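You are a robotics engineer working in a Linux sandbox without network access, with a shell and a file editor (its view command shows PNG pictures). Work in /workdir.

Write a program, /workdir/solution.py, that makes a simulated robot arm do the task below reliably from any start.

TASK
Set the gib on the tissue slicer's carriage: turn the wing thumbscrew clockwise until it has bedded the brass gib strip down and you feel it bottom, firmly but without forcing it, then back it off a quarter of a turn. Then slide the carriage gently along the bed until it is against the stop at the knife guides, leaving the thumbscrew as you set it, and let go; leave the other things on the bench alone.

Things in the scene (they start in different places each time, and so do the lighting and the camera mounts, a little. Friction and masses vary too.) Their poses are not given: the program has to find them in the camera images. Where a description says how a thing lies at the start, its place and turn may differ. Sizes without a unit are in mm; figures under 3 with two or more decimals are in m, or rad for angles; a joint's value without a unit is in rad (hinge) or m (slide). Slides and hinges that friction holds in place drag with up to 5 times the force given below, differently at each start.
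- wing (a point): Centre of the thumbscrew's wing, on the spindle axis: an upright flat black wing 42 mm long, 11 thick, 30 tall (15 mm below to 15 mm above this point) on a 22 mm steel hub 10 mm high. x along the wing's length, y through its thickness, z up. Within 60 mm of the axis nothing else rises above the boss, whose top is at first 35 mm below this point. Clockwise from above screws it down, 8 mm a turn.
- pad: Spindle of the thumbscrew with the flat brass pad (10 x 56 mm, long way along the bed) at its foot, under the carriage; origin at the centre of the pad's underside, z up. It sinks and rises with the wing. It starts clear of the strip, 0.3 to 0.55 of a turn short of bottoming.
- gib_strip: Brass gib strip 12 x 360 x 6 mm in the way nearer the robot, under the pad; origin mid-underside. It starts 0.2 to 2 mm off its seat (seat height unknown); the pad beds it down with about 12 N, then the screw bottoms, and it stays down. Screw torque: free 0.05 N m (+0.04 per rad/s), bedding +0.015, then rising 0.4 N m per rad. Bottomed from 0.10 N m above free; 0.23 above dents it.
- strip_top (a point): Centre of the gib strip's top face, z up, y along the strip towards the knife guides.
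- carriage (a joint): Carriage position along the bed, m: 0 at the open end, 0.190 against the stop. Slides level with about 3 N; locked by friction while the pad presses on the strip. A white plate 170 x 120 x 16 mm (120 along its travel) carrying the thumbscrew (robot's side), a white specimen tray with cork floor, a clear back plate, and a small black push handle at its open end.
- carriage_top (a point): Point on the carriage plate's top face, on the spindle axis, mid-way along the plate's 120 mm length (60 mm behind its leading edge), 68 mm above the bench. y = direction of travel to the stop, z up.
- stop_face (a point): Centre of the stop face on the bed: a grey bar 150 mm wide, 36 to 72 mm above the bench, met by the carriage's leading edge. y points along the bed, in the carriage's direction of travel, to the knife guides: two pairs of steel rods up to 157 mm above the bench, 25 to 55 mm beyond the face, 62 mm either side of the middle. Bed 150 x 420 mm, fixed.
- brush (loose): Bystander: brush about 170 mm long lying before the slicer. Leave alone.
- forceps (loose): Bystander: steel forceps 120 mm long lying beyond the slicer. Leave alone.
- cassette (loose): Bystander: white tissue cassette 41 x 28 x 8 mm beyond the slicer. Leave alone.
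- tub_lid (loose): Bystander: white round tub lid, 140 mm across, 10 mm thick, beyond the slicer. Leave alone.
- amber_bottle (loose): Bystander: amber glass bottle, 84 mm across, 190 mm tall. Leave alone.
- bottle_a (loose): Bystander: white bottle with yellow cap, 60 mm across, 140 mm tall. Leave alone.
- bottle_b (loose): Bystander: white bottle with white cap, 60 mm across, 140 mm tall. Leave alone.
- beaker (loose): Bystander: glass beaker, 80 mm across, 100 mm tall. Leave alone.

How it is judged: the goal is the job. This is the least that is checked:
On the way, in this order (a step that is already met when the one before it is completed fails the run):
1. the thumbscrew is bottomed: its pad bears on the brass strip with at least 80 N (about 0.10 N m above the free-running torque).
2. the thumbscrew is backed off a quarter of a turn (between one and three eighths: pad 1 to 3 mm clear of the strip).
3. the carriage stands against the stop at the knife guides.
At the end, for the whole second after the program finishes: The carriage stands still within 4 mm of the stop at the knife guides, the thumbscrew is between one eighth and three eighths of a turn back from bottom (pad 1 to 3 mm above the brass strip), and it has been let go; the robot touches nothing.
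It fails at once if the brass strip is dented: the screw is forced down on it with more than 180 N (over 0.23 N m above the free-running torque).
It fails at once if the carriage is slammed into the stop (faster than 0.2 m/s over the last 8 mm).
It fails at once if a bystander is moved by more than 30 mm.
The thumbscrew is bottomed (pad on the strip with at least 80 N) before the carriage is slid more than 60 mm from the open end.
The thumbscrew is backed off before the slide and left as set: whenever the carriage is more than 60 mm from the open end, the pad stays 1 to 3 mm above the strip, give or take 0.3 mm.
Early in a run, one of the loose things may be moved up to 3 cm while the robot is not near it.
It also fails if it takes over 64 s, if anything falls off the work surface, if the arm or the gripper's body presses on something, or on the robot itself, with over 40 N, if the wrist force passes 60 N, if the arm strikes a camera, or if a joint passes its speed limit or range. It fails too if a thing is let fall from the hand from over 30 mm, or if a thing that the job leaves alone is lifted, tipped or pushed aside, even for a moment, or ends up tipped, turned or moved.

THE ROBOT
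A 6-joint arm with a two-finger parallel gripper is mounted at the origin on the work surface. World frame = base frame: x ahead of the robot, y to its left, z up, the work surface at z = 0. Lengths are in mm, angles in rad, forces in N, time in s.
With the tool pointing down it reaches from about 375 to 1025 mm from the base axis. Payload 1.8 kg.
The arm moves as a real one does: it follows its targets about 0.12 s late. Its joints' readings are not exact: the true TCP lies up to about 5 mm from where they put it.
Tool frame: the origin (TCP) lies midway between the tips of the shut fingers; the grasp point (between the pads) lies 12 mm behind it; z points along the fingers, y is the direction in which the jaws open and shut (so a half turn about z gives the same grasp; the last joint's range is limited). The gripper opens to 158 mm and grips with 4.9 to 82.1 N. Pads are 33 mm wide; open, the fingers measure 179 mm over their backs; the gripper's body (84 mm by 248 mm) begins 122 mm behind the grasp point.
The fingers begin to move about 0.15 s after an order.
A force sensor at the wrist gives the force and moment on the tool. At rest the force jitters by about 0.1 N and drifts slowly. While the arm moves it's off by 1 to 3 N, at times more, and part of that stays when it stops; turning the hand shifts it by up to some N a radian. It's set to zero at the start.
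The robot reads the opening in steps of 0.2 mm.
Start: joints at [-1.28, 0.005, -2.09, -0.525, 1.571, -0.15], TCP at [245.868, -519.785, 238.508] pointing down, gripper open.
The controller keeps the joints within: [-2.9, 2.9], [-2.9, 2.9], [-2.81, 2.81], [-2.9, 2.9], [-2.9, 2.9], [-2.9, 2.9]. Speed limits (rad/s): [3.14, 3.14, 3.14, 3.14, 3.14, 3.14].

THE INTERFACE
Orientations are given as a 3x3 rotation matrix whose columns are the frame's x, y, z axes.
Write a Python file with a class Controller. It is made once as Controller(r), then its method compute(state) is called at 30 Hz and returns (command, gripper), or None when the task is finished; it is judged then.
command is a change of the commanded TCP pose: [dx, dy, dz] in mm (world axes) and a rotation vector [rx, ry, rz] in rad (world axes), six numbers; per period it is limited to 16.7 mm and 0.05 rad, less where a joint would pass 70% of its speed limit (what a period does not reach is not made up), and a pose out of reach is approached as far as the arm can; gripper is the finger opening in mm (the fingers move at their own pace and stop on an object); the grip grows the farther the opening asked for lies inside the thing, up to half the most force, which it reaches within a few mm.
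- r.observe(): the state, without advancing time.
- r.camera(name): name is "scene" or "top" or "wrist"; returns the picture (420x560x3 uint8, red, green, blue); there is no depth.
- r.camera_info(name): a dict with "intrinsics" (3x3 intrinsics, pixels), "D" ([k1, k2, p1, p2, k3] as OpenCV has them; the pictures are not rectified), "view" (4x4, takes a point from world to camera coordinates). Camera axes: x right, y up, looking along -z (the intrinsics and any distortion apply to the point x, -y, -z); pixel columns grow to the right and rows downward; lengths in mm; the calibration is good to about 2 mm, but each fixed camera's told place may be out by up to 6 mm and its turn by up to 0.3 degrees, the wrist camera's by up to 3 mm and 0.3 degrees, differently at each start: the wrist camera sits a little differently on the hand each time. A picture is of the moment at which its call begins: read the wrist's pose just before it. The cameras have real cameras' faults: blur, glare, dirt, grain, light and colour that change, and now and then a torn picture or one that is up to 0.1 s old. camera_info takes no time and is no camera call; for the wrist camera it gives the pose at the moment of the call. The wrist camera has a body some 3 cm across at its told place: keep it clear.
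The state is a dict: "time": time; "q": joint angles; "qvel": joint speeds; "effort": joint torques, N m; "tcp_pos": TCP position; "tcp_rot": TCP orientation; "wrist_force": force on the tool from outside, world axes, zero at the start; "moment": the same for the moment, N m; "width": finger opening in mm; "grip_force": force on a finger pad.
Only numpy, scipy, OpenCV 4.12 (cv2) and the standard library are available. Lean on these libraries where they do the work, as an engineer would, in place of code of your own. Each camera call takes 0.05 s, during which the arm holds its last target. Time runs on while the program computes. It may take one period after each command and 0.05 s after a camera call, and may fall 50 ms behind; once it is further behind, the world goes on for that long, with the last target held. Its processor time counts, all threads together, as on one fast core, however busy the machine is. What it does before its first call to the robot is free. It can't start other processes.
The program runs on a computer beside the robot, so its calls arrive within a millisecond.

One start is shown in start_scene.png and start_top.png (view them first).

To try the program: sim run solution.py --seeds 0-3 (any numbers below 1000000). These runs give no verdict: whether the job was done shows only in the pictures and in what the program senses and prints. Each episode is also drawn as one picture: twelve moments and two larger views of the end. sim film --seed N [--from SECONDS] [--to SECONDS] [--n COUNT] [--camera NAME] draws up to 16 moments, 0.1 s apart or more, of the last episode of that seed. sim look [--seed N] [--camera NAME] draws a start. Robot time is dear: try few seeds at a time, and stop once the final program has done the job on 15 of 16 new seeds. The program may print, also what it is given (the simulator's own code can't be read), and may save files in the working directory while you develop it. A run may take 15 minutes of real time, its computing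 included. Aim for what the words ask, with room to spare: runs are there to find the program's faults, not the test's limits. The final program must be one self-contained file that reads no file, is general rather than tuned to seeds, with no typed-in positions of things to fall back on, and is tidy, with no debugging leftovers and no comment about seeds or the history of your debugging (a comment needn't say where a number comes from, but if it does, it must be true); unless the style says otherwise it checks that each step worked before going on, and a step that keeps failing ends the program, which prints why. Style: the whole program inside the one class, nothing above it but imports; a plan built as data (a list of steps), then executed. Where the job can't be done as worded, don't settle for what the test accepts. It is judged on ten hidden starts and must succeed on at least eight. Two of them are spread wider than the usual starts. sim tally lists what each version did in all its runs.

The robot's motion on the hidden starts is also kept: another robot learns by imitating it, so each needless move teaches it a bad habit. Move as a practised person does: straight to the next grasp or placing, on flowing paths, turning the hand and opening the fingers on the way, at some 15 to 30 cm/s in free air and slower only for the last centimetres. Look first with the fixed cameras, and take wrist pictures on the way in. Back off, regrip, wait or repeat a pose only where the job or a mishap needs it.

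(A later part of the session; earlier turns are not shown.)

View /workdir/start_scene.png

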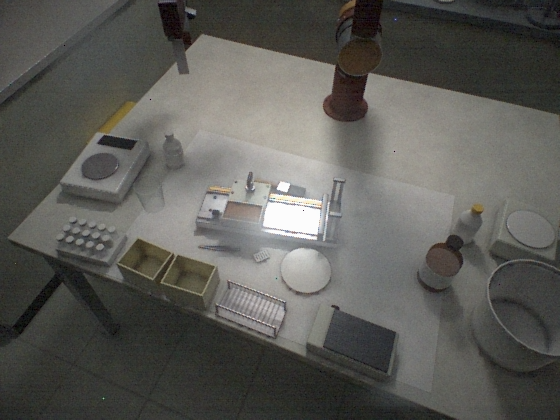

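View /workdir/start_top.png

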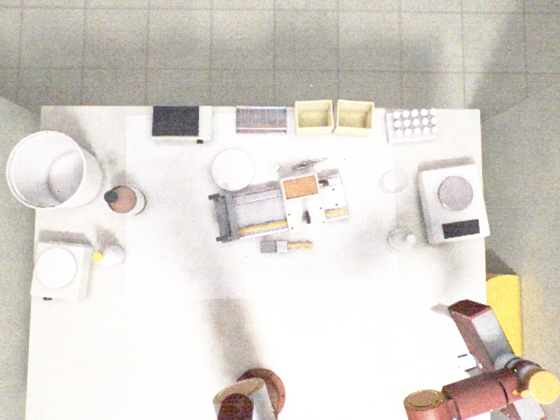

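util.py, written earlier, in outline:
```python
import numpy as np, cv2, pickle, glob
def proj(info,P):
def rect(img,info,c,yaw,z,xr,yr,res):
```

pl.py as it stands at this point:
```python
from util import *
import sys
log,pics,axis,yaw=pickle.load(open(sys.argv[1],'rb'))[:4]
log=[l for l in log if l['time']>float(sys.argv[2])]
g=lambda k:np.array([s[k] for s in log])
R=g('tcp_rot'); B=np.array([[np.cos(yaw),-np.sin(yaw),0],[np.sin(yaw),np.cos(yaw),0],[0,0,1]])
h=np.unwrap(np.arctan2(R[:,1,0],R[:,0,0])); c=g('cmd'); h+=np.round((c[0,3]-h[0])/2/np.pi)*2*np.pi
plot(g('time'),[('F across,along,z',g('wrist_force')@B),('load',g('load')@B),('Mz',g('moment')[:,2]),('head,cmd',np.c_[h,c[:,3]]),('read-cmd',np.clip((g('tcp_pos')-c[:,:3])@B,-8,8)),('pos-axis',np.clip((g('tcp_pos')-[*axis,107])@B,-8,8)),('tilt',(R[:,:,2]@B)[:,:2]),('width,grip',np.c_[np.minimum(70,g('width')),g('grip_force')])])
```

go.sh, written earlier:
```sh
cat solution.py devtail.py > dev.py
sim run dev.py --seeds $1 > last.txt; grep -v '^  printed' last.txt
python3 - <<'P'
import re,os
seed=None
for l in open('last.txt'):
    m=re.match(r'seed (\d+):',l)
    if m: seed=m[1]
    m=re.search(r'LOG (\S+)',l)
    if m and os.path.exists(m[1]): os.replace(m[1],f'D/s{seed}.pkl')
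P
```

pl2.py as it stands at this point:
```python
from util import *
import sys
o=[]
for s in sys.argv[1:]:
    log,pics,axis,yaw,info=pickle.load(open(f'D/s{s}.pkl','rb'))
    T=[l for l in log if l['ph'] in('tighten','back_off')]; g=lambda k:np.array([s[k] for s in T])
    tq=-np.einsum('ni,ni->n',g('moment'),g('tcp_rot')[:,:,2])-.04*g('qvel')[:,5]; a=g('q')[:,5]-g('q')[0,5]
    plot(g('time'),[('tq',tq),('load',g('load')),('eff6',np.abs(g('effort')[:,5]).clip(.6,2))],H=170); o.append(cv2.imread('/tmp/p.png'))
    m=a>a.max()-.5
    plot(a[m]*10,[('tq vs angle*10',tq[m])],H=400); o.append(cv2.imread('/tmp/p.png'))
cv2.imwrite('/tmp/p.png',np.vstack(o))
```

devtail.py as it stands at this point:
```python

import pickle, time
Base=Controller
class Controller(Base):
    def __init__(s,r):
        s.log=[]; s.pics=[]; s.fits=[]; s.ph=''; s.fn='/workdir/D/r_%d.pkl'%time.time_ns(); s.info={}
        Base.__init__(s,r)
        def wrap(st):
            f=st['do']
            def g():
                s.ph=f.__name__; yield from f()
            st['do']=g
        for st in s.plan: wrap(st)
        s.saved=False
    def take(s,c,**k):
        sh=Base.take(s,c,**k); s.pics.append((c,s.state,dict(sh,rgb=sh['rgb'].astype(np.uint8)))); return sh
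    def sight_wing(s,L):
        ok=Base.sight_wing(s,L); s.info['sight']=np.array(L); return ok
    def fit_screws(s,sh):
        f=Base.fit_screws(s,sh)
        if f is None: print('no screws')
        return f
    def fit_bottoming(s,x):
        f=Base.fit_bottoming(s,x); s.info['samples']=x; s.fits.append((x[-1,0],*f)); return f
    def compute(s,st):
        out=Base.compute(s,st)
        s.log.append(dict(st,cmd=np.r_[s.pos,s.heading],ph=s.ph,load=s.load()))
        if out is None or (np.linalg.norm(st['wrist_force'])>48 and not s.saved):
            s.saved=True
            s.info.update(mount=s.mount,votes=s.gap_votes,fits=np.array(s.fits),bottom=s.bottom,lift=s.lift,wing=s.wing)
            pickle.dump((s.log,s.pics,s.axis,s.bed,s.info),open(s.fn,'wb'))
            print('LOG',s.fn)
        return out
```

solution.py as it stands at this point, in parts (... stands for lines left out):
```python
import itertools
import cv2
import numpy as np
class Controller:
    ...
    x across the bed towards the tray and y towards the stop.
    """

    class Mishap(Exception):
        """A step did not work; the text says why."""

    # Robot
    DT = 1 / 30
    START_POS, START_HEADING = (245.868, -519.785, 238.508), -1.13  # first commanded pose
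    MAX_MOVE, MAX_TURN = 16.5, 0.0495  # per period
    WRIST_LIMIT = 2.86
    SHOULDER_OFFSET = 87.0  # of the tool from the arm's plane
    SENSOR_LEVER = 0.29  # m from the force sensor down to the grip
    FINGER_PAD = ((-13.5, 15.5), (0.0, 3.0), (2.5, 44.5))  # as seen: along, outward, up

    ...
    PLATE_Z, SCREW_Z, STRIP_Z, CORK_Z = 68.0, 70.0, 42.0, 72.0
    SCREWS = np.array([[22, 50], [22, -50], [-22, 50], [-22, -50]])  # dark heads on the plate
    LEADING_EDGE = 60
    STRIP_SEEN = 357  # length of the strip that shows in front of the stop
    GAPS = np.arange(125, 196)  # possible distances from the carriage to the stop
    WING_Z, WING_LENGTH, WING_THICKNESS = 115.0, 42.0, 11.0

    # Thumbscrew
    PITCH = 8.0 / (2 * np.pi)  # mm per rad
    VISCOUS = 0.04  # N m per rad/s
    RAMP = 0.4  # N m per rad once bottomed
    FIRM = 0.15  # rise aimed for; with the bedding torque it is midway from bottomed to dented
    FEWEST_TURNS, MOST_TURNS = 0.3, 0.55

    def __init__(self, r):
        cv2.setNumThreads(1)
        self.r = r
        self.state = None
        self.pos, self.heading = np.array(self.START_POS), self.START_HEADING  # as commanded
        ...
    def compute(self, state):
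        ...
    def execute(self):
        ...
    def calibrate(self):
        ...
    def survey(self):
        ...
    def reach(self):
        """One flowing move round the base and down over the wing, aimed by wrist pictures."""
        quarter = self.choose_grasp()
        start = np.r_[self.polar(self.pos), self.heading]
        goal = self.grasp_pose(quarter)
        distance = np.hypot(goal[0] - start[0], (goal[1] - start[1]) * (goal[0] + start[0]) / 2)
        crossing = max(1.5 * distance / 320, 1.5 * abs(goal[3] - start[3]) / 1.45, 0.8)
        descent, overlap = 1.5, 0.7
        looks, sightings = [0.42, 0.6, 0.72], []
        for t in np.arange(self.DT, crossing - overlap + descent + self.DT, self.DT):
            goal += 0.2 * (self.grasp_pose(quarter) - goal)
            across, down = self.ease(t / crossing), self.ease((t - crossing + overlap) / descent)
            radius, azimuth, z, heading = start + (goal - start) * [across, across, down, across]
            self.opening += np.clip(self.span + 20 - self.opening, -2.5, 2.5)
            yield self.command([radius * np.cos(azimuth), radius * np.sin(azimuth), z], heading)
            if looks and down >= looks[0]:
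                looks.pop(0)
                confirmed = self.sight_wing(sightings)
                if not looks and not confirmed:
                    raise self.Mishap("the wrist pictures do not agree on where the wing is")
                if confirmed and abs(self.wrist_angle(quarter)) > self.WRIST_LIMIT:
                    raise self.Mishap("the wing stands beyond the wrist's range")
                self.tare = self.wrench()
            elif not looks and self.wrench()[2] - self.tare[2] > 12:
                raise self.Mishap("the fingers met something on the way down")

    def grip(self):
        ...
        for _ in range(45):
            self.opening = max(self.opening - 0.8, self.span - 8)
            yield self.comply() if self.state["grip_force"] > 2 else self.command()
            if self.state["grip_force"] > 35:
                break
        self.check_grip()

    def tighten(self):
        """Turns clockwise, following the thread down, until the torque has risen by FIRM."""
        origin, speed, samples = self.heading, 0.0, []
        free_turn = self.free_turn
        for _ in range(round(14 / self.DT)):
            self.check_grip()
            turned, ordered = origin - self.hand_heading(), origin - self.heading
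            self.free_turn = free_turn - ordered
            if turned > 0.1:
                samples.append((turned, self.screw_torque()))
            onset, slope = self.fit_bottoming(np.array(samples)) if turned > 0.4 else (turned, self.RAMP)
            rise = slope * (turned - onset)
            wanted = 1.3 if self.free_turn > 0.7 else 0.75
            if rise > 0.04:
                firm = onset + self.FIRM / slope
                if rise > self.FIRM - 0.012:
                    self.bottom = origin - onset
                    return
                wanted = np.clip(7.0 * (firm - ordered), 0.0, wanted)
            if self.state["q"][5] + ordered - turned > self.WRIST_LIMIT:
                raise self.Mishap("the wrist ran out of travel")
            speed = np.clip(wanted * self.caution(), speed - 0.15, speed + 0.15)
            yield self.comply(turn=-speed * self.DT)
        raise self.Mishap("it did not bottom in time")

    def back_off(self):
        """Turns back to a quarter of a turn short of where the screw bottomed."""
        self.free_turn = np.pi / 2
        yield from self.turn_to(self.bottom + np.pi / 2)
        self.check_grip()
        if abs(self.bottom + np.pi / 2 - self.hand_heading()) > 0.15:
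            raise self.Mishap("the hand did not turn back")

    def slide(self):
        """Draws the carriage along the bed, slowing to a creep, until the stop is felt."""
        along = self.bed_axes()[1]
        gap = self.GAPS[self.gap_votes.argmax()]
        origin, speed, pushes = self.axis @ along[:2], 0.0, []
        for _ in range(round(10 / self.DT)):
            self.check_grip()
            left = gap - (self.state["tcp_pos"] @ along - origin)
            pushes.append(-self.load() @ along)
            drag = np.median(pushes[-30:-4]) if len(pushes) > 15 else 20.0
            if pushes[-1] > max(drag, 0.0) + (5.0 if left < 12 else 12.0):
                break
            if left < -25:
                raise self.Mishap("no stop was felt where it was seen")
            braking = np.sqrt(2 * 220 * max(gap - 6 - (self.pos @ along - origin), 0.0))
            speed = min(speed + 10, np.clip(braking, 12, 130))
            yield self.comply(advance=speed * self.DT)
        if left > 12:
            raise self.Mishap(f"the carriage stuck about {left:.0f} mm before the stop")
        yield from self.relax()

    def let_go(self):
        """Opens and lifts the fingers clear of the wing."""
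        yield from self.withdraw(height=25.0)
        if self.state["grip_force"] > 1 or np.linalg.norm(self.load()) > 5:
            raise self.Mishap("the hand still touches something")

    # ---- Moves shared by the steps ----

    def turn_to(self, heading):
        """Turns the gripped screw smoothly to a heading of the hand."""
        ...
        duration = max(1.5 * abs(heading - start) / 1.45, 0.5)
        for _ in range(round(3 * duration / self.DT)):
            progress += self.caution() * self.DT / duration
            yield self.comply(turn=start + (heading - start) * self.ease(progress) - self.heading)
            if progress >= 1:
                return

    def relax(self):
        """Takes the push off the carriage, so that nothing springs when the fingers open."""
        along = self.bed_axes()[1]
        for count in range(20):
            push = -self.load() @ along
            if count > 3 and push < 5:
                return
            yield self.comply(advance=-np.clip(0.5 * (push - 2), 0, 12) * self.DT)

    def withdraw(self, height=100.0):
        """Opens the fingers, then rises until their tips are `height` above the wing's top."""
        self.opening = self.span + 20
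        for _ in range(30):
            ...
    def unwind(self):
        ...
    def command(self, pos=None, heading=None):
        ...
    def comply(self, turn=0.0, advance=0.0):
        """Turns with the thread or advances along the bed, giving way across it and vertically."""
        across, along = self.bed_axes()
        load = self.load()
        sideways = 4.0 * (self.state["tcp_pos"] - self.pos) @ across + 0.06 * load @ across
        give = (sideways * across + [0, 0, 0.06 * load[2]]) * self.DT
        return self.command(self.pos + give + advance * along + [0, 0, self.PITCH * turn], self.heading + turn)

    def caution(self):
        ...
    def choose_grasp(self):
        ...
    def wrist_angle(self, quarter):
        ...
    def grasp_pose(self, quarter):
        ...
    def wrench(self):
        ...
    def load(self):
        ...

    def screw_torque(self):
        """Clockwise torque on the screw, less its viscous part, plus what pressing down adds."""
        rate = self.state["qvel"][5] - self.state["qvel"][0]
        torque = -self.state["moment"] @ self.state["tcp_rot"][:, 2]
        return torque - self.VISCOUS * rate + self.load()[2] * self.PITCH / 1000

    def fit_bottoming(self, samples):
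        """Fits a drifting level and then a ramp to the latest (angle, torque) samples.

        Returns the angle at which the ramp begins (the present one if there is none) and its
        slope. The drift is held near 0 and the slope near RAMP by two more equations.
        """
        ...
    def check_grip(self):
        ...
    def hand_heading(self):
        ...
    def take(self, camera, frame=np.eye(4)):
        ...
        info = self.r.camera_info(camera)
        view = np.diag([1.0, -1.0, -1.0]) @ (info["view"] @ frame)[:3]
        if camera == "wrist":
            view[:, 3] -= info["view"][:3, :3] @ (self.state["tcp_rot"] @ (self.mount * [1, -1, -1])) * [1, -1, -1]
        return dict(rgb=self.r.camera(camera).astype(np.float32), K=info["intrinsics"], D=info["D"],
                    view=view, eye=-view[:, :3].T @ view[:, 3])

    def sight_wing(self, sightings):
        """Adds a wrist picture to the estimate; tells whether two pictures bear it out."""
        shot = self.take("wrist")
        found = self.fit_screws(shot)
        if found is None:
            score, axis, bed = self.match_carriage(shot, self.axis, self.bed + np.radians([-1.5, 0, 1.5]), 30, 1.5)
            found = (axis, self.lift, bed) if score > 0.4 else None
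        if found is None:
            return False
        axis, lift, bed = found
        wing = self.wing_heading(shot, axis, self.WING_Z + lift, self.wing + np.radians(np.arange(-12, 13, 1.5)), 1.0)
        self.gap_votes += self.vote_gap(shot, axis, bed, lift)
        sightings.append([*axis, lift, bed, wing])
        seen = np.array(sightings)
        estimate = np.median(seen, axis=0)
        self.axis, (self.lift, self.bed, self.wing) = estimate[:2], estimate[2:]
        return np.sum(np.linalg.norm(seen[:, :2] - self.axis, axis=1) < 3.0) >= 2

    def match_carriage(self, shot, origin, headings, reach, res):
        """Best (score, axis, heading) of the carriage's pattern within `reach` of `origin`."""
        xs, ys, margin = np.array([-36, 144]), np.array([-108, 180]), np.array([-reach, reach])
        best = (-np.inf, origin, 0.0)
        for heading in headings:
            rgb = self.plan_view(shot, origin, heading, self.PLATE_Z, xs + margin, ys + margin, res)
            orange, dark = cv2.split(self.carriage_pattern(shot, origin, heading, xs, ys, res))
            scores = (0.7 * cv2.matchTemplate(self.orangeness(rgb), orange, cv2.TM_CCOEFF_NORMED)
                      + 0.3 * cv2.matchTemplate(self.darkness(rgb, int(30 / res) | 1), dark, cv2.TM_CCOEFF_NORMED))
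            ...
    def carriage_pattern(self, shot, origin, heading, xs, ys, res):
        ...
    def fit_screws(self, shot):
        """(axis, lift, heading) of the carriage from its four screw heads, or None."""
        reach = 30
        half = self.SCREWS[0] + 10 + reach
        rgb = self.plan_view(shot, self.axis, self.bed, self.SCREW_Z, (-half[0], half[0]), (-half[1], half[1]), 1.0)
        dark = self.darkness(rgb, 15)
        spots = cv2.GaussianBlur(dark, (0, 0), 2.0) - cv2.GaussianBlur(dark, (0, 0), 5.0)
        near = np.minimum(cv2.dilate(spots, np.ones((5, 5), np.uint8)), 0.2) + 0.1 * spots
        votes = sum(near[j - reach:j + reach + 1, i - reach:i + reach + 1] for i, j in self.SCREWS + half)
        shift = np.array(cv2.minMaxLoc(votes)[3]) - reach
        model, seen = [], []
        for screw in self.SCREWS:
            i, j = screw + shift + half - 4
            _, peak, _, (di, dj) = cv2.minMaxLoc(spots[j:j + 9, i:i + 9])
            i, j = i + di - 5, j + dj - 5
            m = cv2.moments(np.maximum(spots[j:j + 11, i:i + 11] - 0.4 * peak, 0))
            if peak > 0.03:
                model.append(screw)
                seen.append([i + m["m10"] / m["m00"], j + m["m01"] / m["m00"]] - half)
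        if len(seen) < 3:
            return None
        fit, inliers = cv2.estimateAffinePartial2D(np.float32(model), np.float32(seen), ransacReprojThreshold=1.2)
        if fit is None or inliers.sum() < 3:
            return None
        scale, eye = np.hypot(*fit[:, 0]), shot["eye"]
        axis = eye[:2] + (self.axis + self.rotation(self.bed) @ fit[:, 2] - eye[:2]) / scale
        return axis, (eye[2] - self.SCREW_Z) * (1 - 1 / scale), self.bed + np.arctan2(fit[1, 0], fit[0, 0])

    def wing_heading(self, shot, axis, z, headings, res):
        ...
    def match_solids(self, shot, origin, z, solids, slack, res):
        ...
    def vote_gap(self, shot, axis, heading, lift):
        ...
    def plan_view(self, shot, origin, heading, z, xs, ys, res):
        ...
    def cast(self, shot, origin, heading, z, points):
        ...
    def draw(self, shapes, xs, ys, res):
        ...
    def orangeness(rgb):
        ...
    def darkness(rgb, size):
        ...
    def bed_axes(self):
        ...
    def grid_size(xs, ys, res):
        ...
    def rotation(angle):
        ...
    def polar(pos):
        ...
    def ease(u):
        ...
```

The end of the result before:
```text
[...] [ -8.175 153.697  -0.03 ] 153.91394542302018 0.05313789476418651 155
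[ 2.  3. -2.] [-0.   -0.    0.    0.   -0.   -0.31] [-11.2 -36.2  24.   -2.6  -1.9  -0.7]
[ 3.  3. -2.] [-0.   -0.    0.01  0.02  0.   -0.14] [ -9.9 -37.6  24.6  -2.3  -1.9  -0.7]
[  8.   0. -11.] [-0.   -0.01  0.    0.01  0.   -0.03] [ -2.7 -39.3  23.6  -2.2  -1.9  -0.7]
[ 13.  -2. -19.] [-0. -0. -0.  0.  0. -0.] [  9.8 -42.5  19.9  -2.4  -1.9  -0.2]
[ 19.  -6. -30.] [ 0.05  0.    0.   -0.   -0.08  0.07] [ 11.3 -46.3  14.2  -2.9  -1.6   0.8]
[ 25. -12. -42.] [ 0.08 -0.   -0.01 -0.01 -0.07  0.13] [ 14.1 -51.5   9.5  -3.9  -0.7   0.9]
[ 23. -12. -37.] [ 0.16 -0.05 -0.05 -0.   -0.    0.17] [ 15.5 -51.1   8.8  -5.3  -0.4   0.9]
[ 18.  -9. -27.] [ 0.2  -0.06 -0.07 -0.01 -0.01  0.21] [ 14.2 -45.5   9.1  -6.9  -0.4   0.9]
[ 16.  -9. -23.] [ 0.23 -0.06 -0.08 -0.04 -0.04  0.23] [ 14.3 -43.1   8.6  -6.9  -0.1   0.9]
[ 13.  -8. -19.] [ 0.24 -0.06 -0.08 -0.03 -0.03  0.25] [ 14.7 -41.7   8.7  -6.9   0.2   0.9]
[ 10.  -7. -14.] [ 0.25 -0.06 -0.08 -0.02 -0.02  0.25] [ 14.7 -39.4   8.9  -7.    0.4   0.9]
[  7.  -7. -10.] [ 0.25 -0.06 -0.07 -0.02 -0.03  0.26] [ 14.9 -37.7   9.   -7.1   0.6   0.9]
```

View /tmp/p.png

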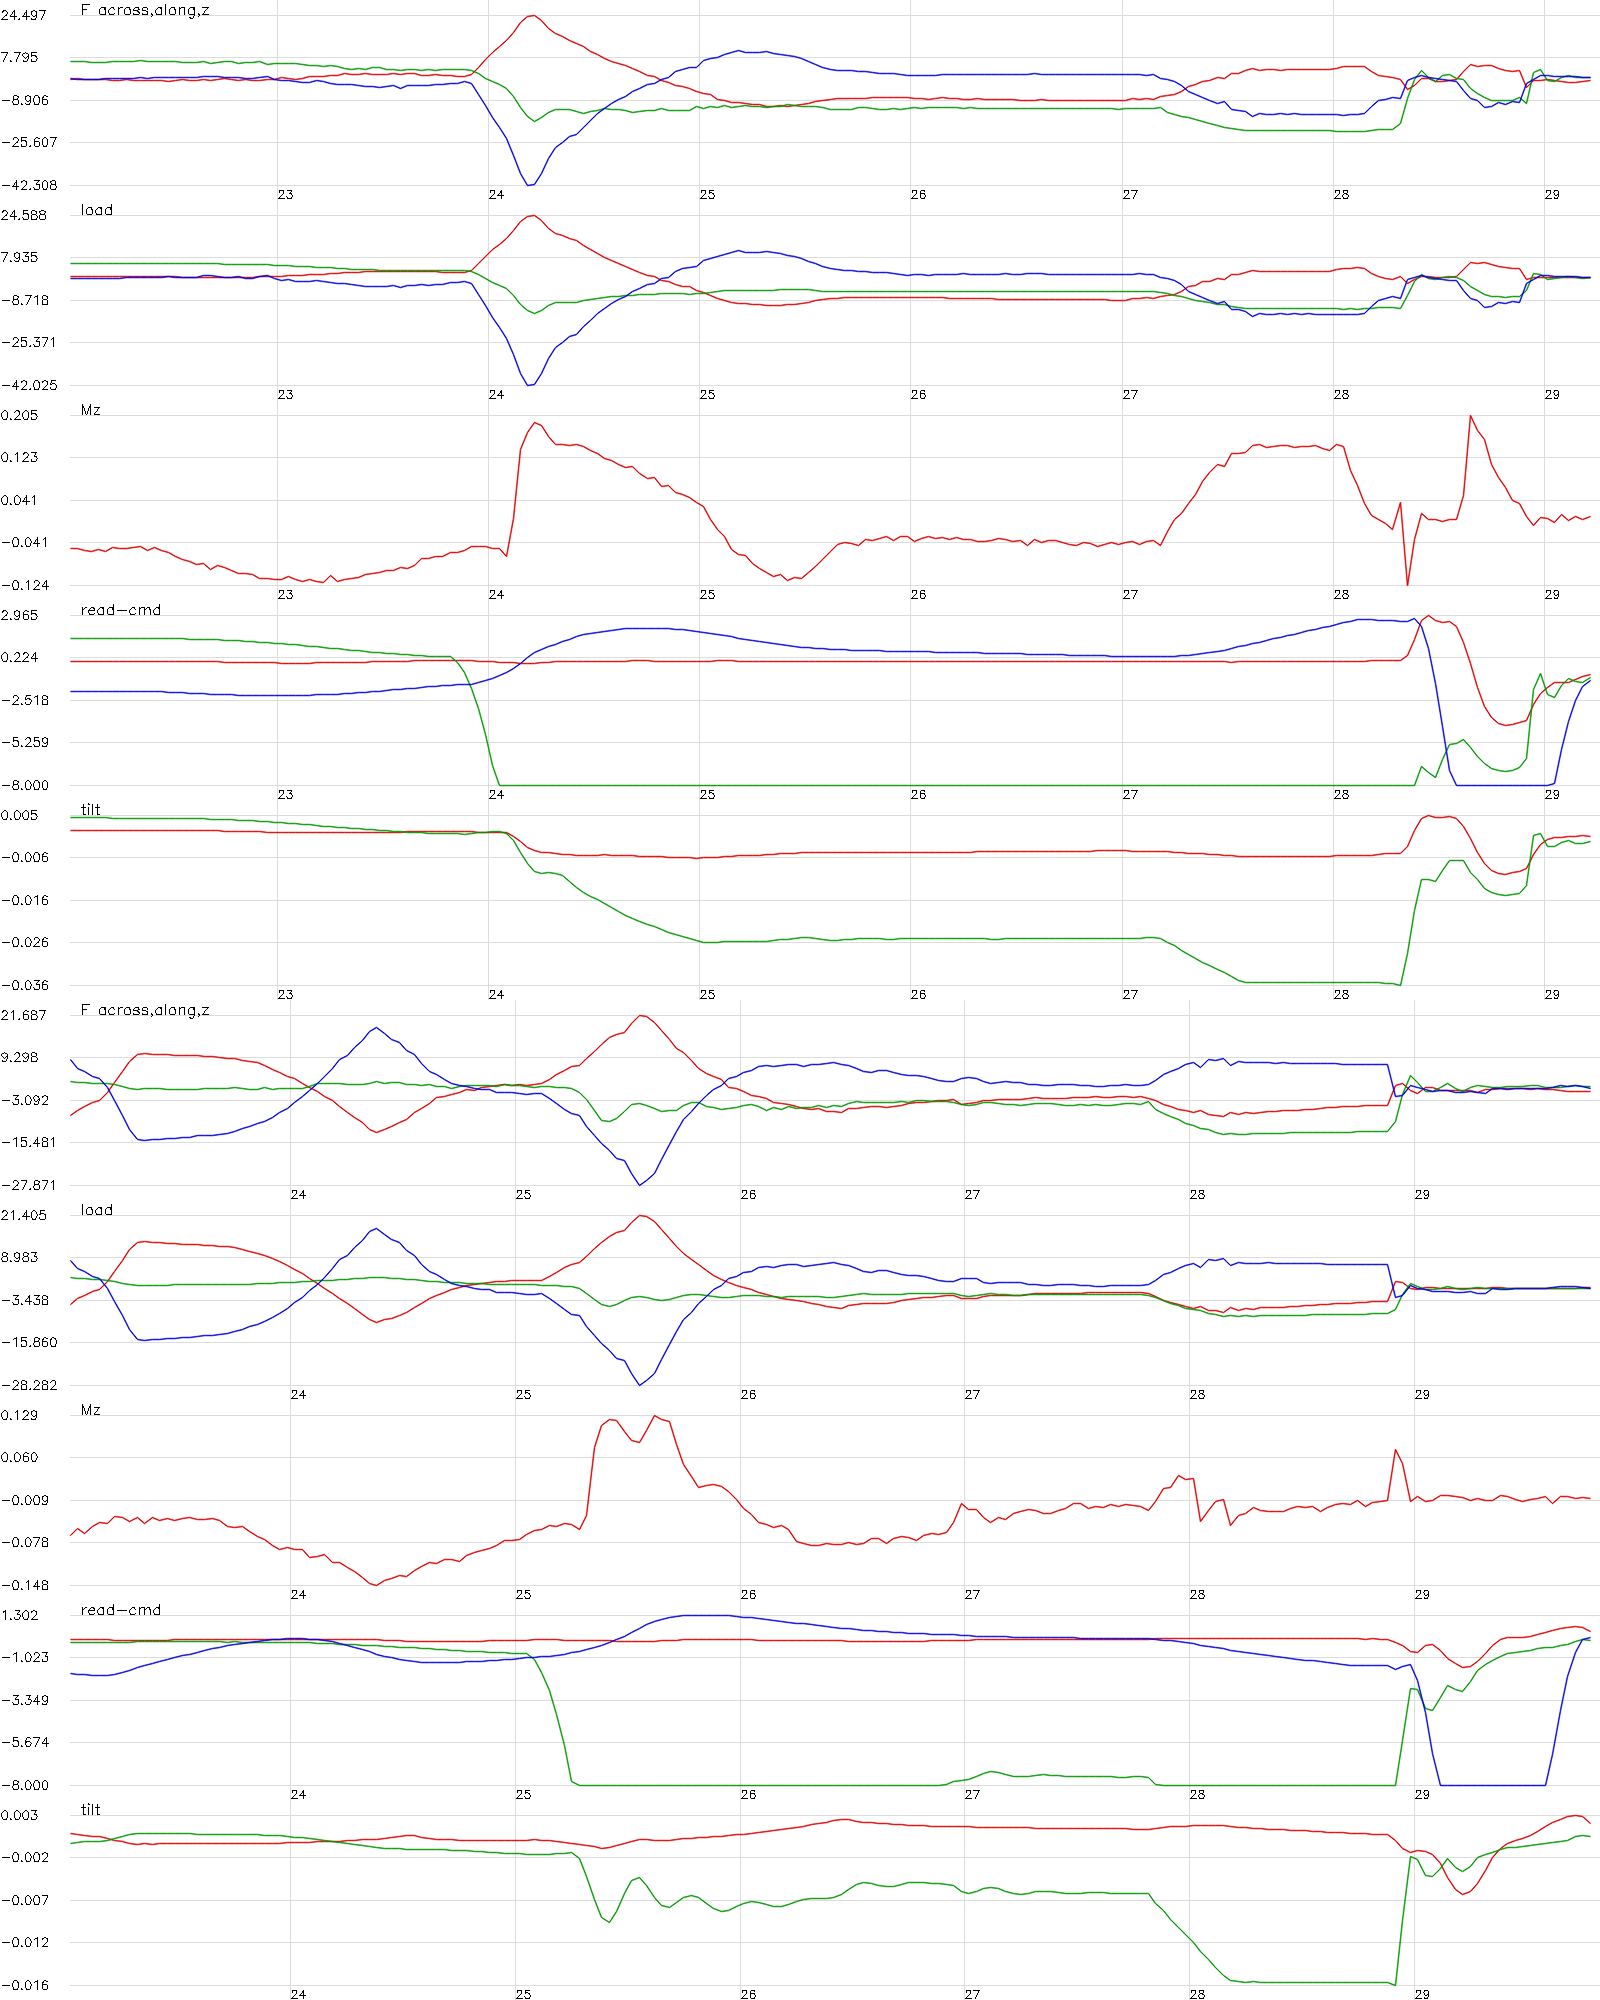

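```bash
cd /workdir; cat > ed.py <<'E'
import re
s=open('solution.py').read()
def fn(name,new):
    global s
    m=re.search(r'    def %s\(.*?\n(?=\n    (def |# ----|@))'%name,s,re.S); assert m,name
    s=s[:m.start()]+new.strip('\n')+'\n'+s[m.end():]
def rep(a,b):
    global s
    assert s.count(a)==1,(a,s.count(a)); s=s.replace(a,b)
def save(): open('solution.py','w').write(s)
E
cat > e1.py <<'E'
from ed import *
rep('''    RAMP = 0.4  # N m per rad once bottomed
    FIRM = 0.15  # rise aimed for; with the bedding torque it is midway from bottomed to dented
''','''    RAMP = 1.55  # N m per rad once bottomed, as measured
    THRUST_ARM = 0.0022  # N m per N along the screw, thread friction included, as measured
    # Rise aimed for above the bedding torque (0.027 N m). The sum, 0.21 N m above free, is under
    # the 0.23 N m said to dent the strip and puts about 95 N on the pad, of the 80 N needed.
    FIRM = 0.183
''')
fn('tighten','''
    def tighten(self):
        """Turns clockwise, following the thread down, until the torque has risen by FIRM."""
        origin, speed, samples = self.heading, 0.0, []
        for _ in range(round(14 / self.DT)):
            self.check_grip()
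            turned, ordered = origin - self.hand_heading(), origin - self.heading
            if turned > 0.1:
                samples.append((turned, self.screw_torque()))
            onset, rise = self.feel_bottom(np.array(samples)) if turned > 0.35 else (turned, 0.0)
            if rise > self.FIRM - 0.012:
                self.bottom = origin - onset
                return
            if self.state["q"][5] + ordered - turned > self.WRIST_LIMIT:
                raise self.Mishap("the wrist ran out of travel")
            if ordered < self.free_turn - 0.55:
                wanted = 1.3
            else:  # the target never leads the hand by more than would make the screw firm
                room = turned + (self.FIRM - rise) / self.RAMP - ordered
                wanted = np.clip(room / (2 * self.DT), 0.0, 0.5)
            speed = min(speed + 0.15, max(wanted * self.caution(), speed - 0.15 if speed > 0.5 else 0.0))
            yield self.comply(turn=-speed * self.DT)
        raise self.Mishap("it did not bottom in time")
''')
rep('''        self.free_turn = np.pi / 2
''','')
fn('slide','''
    def slide(self):
        """Draws the carriage along the bed, slowing to a creep, until the stop is felt."""
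        along = self.bed_axes()[1]
        gap = self.GAPS[self.gap_votes.argmax()]
        speed, pushes = 0.0, []
        # The joints' friction has left the target above the hand: level them before it lets go.
        yield self.command(np.r_[self.pos[:2], self.state["tcp_pos"][2]])
        for _ in range(round(10 / self.DT)):
            self.check_grip()
            left = gap - (self.state["tcp_pos"][:2] - self.axis) @ along[:2]
            pushes.append(-self.state["wrist_force"] @ along)
            if len(pushes) > 24:
                if pushes[-1] > np.median(pushes[-24:-4]) + (5.0 if left < 12 else 14.0):
                    break
            elif np.linalg.norm(self.load()[:2]) > 35:
                break
            if left < -25:
                raise self.Mishap("no stop was felt where it was seen")
            braking = np.sqrt(2 * 200 * max(left - 5 - self.LAG * speed, 0.0))
            speed = min(speed + 2.0 + 0.1 * speed, np.clip(braking, 15, 130))
            yield self.comply(advance=speed * self.DT)
        if left > 12:
            raise self.Mishap(f"the carriage stuck about {left:.0f} mm before the stop")
        yield from self.relax()
''')
fn('relax','''
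    def relax(self):
        """Takes the push off the carriage, so that nothing springs when the fingers open."""
        along = self.bed_axes()[1]
        for _ in range(12):
            lead = (self.pos - self.state["tcp_pos"]) @ along
            yield self.comply(advance=-np.clip(0.3 * lead, 0.0, 2.0))
''')
rep("    DT = 1 / 30\n","    DT, LAG = 1 / 30, 0.14\n")
rep("[0, 0, 0.06 * load[2]]","[0, 0, 0.28 * load[2]]")
rep("self.load()[2] * self.PITCH / 1000","self.THRUST_ARM * self.load()[2]")
fn('fit_bottoming','''
    def feel_bottom(self, samples):
        """Angle at which the torque began to climb, and by how much it has climbed since.

        A level followed by a ramp is fitted to the latest (angle, torque) samples. The rise is
        taken from the level just before the ramp, so the sensor's drift hardly enters it.
        """
        angle, torque = samples[samples[:, 0] > samples[-1, 0] - 0.7].T
        onsets = np.arange(angle[-1], angle[0] + 0.1, -0.005)
        ramps = np.maximum(angle - onsets[:, None], 0.0)
        ramps -= ramps.mean(axis=1, keepdims=True)
        onset = onsets[np.argmax(ramps @ torque / (np.linalg.norm(ramps, axis=1) + 1e-9))]
        level = np.median(torque[(angle > onset - 0.14) & (angle < onset)])
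        recent = np.mean(torque[-3:] + self.RAMP * (angle[-1] - angle[-3:]) * (angle[-3:] > onset + 0.02))
        return onset, min(recent, torque[-1] + 0.008) - level
''')
rep('''                confirmed = self.sight_wing(sightings)
                if not looks and not confirmed:
                    raise self.Mishap("the wrist pictures do not agree on where the wing is")
                if confirmed and abs(''','''                self.sight_wing(sightings)
                if not looks and not sightings:
                    raise self.Mishap("the carriage does not show in the wrist pictures")
                if abs(''')
fn('sight_wing','''
    def sight_wing(self, sightings):
        """Adds a wrist picture taken on the way down to the estimate of the wing's pose.

        An old picture makes the slicer look lower, so the one that puts it highest is trusted.
        """
        shot = self.take("wrist")
        found = self.fit_screws(shot)
        if found:
            axis, lift, bed, count = found
            trust = lift + 2.0 * count
        else:
            score, axis, bed = self.match_carriage(shot, self.axis, self.bed + np.radians([-1.5, 0, 1.5]), 30, 1.5)
            if score < 0.4:
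                return
            lift, trust = self.lift, -100.0 + len(sightings)
        wing = self.wing_heading(shot, axis, self.WING_Z + lift, self.wing + np.radians(np.arange(-12, 13, 1.5)), 1.0)
        self.gap_votes += self.vote_gap(shot, axis, bed, lift)
        sightings.append(dict(trust=trust, pose=(axis, lift, bed), wing=wing))
        self.axis, self.lift, self.bed = max(sightings, key=lambda seen: seen["trust"])["pose"]
        self.wing = np.median([seen["wing"] for seen in sightings])
''')
rep('''"""(axis, lift, heading) of the carriage from its four screw heads, or None."""''','''"""(axis, lift, heading, screws used) of the carriage from its screw heads, or None."""''')
rep('''        return axis, (eye[2] - self.SCREW_Z) * (1 - 1 / scale), self.bed + np.arctan2(fit[1, 0], fit[0, 0])
''','''        lift, turn = (eye[2] - self.SCREW_Z) * (1 - 1 / scale), np.arctan2(fit[1, 0], fit[0, 0])
        return (axis, lift, self.bed + turn, int(inliers.sum())) if -18 < lift < 10 and abs(turn) < 0.12 else None
''')
save()
E
python3 e1.py
sed -i "s/s.info\['sight'\]=np.array(L); return ok/s.info['sight']=np.array([[d['trust'],*d['pose'][0],*d['pose'][1:],d['wing']] for d in L])/; s/fit_bottoming/feel_bottom/g" devtail.py
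cat > an.py <<'E'
from util import *
import sys
np.set_printoptions(precision=2,suppress=True,linewidth=220)
o=[]
for s in sys.argv[1:]:
    log,pics,axis,yaw,info=pickle.load(open(f'D/s{s}.pkl','rb'))
    G=lambda k,*ph:np.array([l[k] for l in log if l['ph'] in ph])
    ph=('tighten','back_off')
    tq=-np.einsum('ni,ni->n',G('moment',*ph),G('tcp_rot',*ph)[:,:,2])-.04*G('qvel',*ph)[:,5]; fz=G('load',*ph)[:,2]
    R=G('tcp_rot',*ph); h=np.unwrap(np.arctan2(R[:,1,0],R[:,0,0])); a=h[0]-h; on=info['fits'][-1,1]; k=a.argmax(); i=np.arange(len(a))
    fw=tq+.0022*fz; lev=np.median(fw[(i<k)&(a>on-.14)&(a<on)]); pk=np.convolve(fw,[.5,.5],'same')[k-10:k+3].max()
    m=(i<=k)&(a>on+.015)&(a<a[k]-.003); sl=np.polyfit(a[m],fw[m],1)[0]
    x=(i<k)&(a>1.0)&(a<on); X=a[x];Y=fw[x]
    st=max(((np.mean(Y[j:j+5])-np.mean(Y[j-5:j]),X[j]) for j in range(5,len(X)-4)))
    mb=(i>k)&(a>on)&(a<a[k]-.01); mf=(i>k)&(a<on-.02)&(a>on-.15); bk=tq+.0003*fz; bf=tq+.0022*np.maximum(fz,0)+.0003*np.minimum(fz,0)
    F=lambda *p:np.linalg.norm(G('wrist_force',*p),axis=1).max()
    al=np.array([-np.sin(yaw),np.cos(yaw),0]); P=G('tcp_pos','slide'); t=G('time','slide'); x=P@al-axis@al[:2]; v=np.gradient(x,t)
    hl=log[-1]; Rr=G('tcp_rot','slide')[-1]; back=(np.arctan2(Rr[1,0],Rr[0,0])-info['bottom'])%(2*np.pi)
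    L=G('load','let_go')
    print(f"s{s} T={log[-1]['time']:.1f} onset={on/2/np.pi:.2f}t bed={st[0]:.3f}@{on-st[1]:.2f} rise={pk-lev:.3f} dth={a[k]-on:.3f} slope={sl:.2f} backrise={bk[mb].mean()-bf[mf].mean():.3f} back={back/2/np.pi:.3f} | F grip {F('grip'):.0f} tight {F('tighten'):.0f} back {F('back_off'):.0f} slide {F('slide'):.0f} go {np.linalg.norm(L,axis=1).max():.0f} | gap {125+info['votes'].argmax()} went {x.max():.1f} end {x[-1]:.1f} v8={v[x>x.max()-8].max():.0f} tslide={t[-1]-t[0]:.1f} lift {info['lift']:.1f} wing {np.degrees(info['wing']-yaw):.1f}")
    plot(a[:k+1],[(f's{s}',fw[:k+1])],W=800,H=180); o.append(cv2.imread('/tmp/p.png'))
if len(o)%2:o.append(o[0]*0)
cv2.imwrite('/tmp/tq.png',np.vstack([np.hstack(o[i:i+2]) for i in range(0,len(o),2)]))
E
bash go.sh 3-6; python3 an.py 3 4 5 6; python3 pl.py D/s3.pkl 2
```

View /tmp/p.png

View /tmp/tq.png

```text
seed 3: ran (15.78 s)
  peaks (forces smoothed over 0.04 s; joint_speed as a share of its limit): {'wrist_N': 23.16, 'joint_speed': 0.45}
    Done: the gib is set and the carriage is against the stop.
    LOG /workdir/D/r_1799222206594827555.pkl
seed 4: ran (14.38 s)
  peaks (forces smoothed over 0.04 s; joint_speed as a share of its limit): {'wrist_N': 26.09, 'joint_speed': 0.45}
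    Done: the gib is set and the carriage is against the stop.
    LOG /workdir/D/r_1799222206595214546.pkl
seed 5: ran (17.42 s)
  peaks (forces smoothed over 0.04 s; joint_speed as a share of its limit): {'wrist_N': 26.38, 'joint_speed': 0.45}
    Done: the gib is set and the carriage is against the stop.
    LOG /workdir/D/r_1799222206597867000.pkl
seed 6: ran (15.95 s)
  peaks (forces smoothed over 0.04 s; joint_speed as a share of its limit): {'wrist_N': 29.22, 'joint_speed': 0.45}
    Done: the gib is set and the carriage is against the stop.
    LOG /workdir/D/r_1799222206594860965.pkl
seed 3 drawn, picture: /workdir/pics/film_12_3.png
seed 4 drawn, picture: /workdir/pics/film_12_4.png
seed 5 drawn, picture: /workdir/pics/film_12_5.png
seed 6 drawn, picture: /workdir/pics/film_12_6.png
4 run
s3 T=14.5 onset=0.43t bed=0.014@1.20 rise=0.179 dth=0.124 slope=1.39 backrise=0.004 back=0.251 | F grip 3 tight 8 back 25 slide 22 go 12 | gap 155 went 154.2 end 154.0 v8=44 tslide=2.8 lift 0.4 wing -1.4
s4 T=13.1 onset=0.33t bed=0.006@0.59 rise=0.173 dth=0.124 slope=1.35 backrise=0.001 back=0.250 | F grip 5 tight 10 back 23 slide 30 go 17 | gap 154 went 153.6 end 153.5 v8=38 tslide=2.9 lift 0.1 wing 0.5
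s5 T=16.1 onset=0.54t bed=0.015@0.23 rise=0.177 dth=0.144 slope=1.31 backrise=0.016 back=0.250 | F grip 4 tight 6 back 28 slide 27 go 10 | gap 189 went 186.9 end 186.5 v8=47 tslide=3.0 lift 0.1 wing -0.5
s6 T=14.7 onset=0.38t bed=0.038@1.13 rise=0.181 dth=0.135 slope=1.41 backrise=0.010 back=0.250 | F grip 10 tight 12 back 26 slide 30 go 8 | gap 158 went 156.9 end 156.7 v8=42 tslide=2.9 lift 0.6 wing 0.4
```

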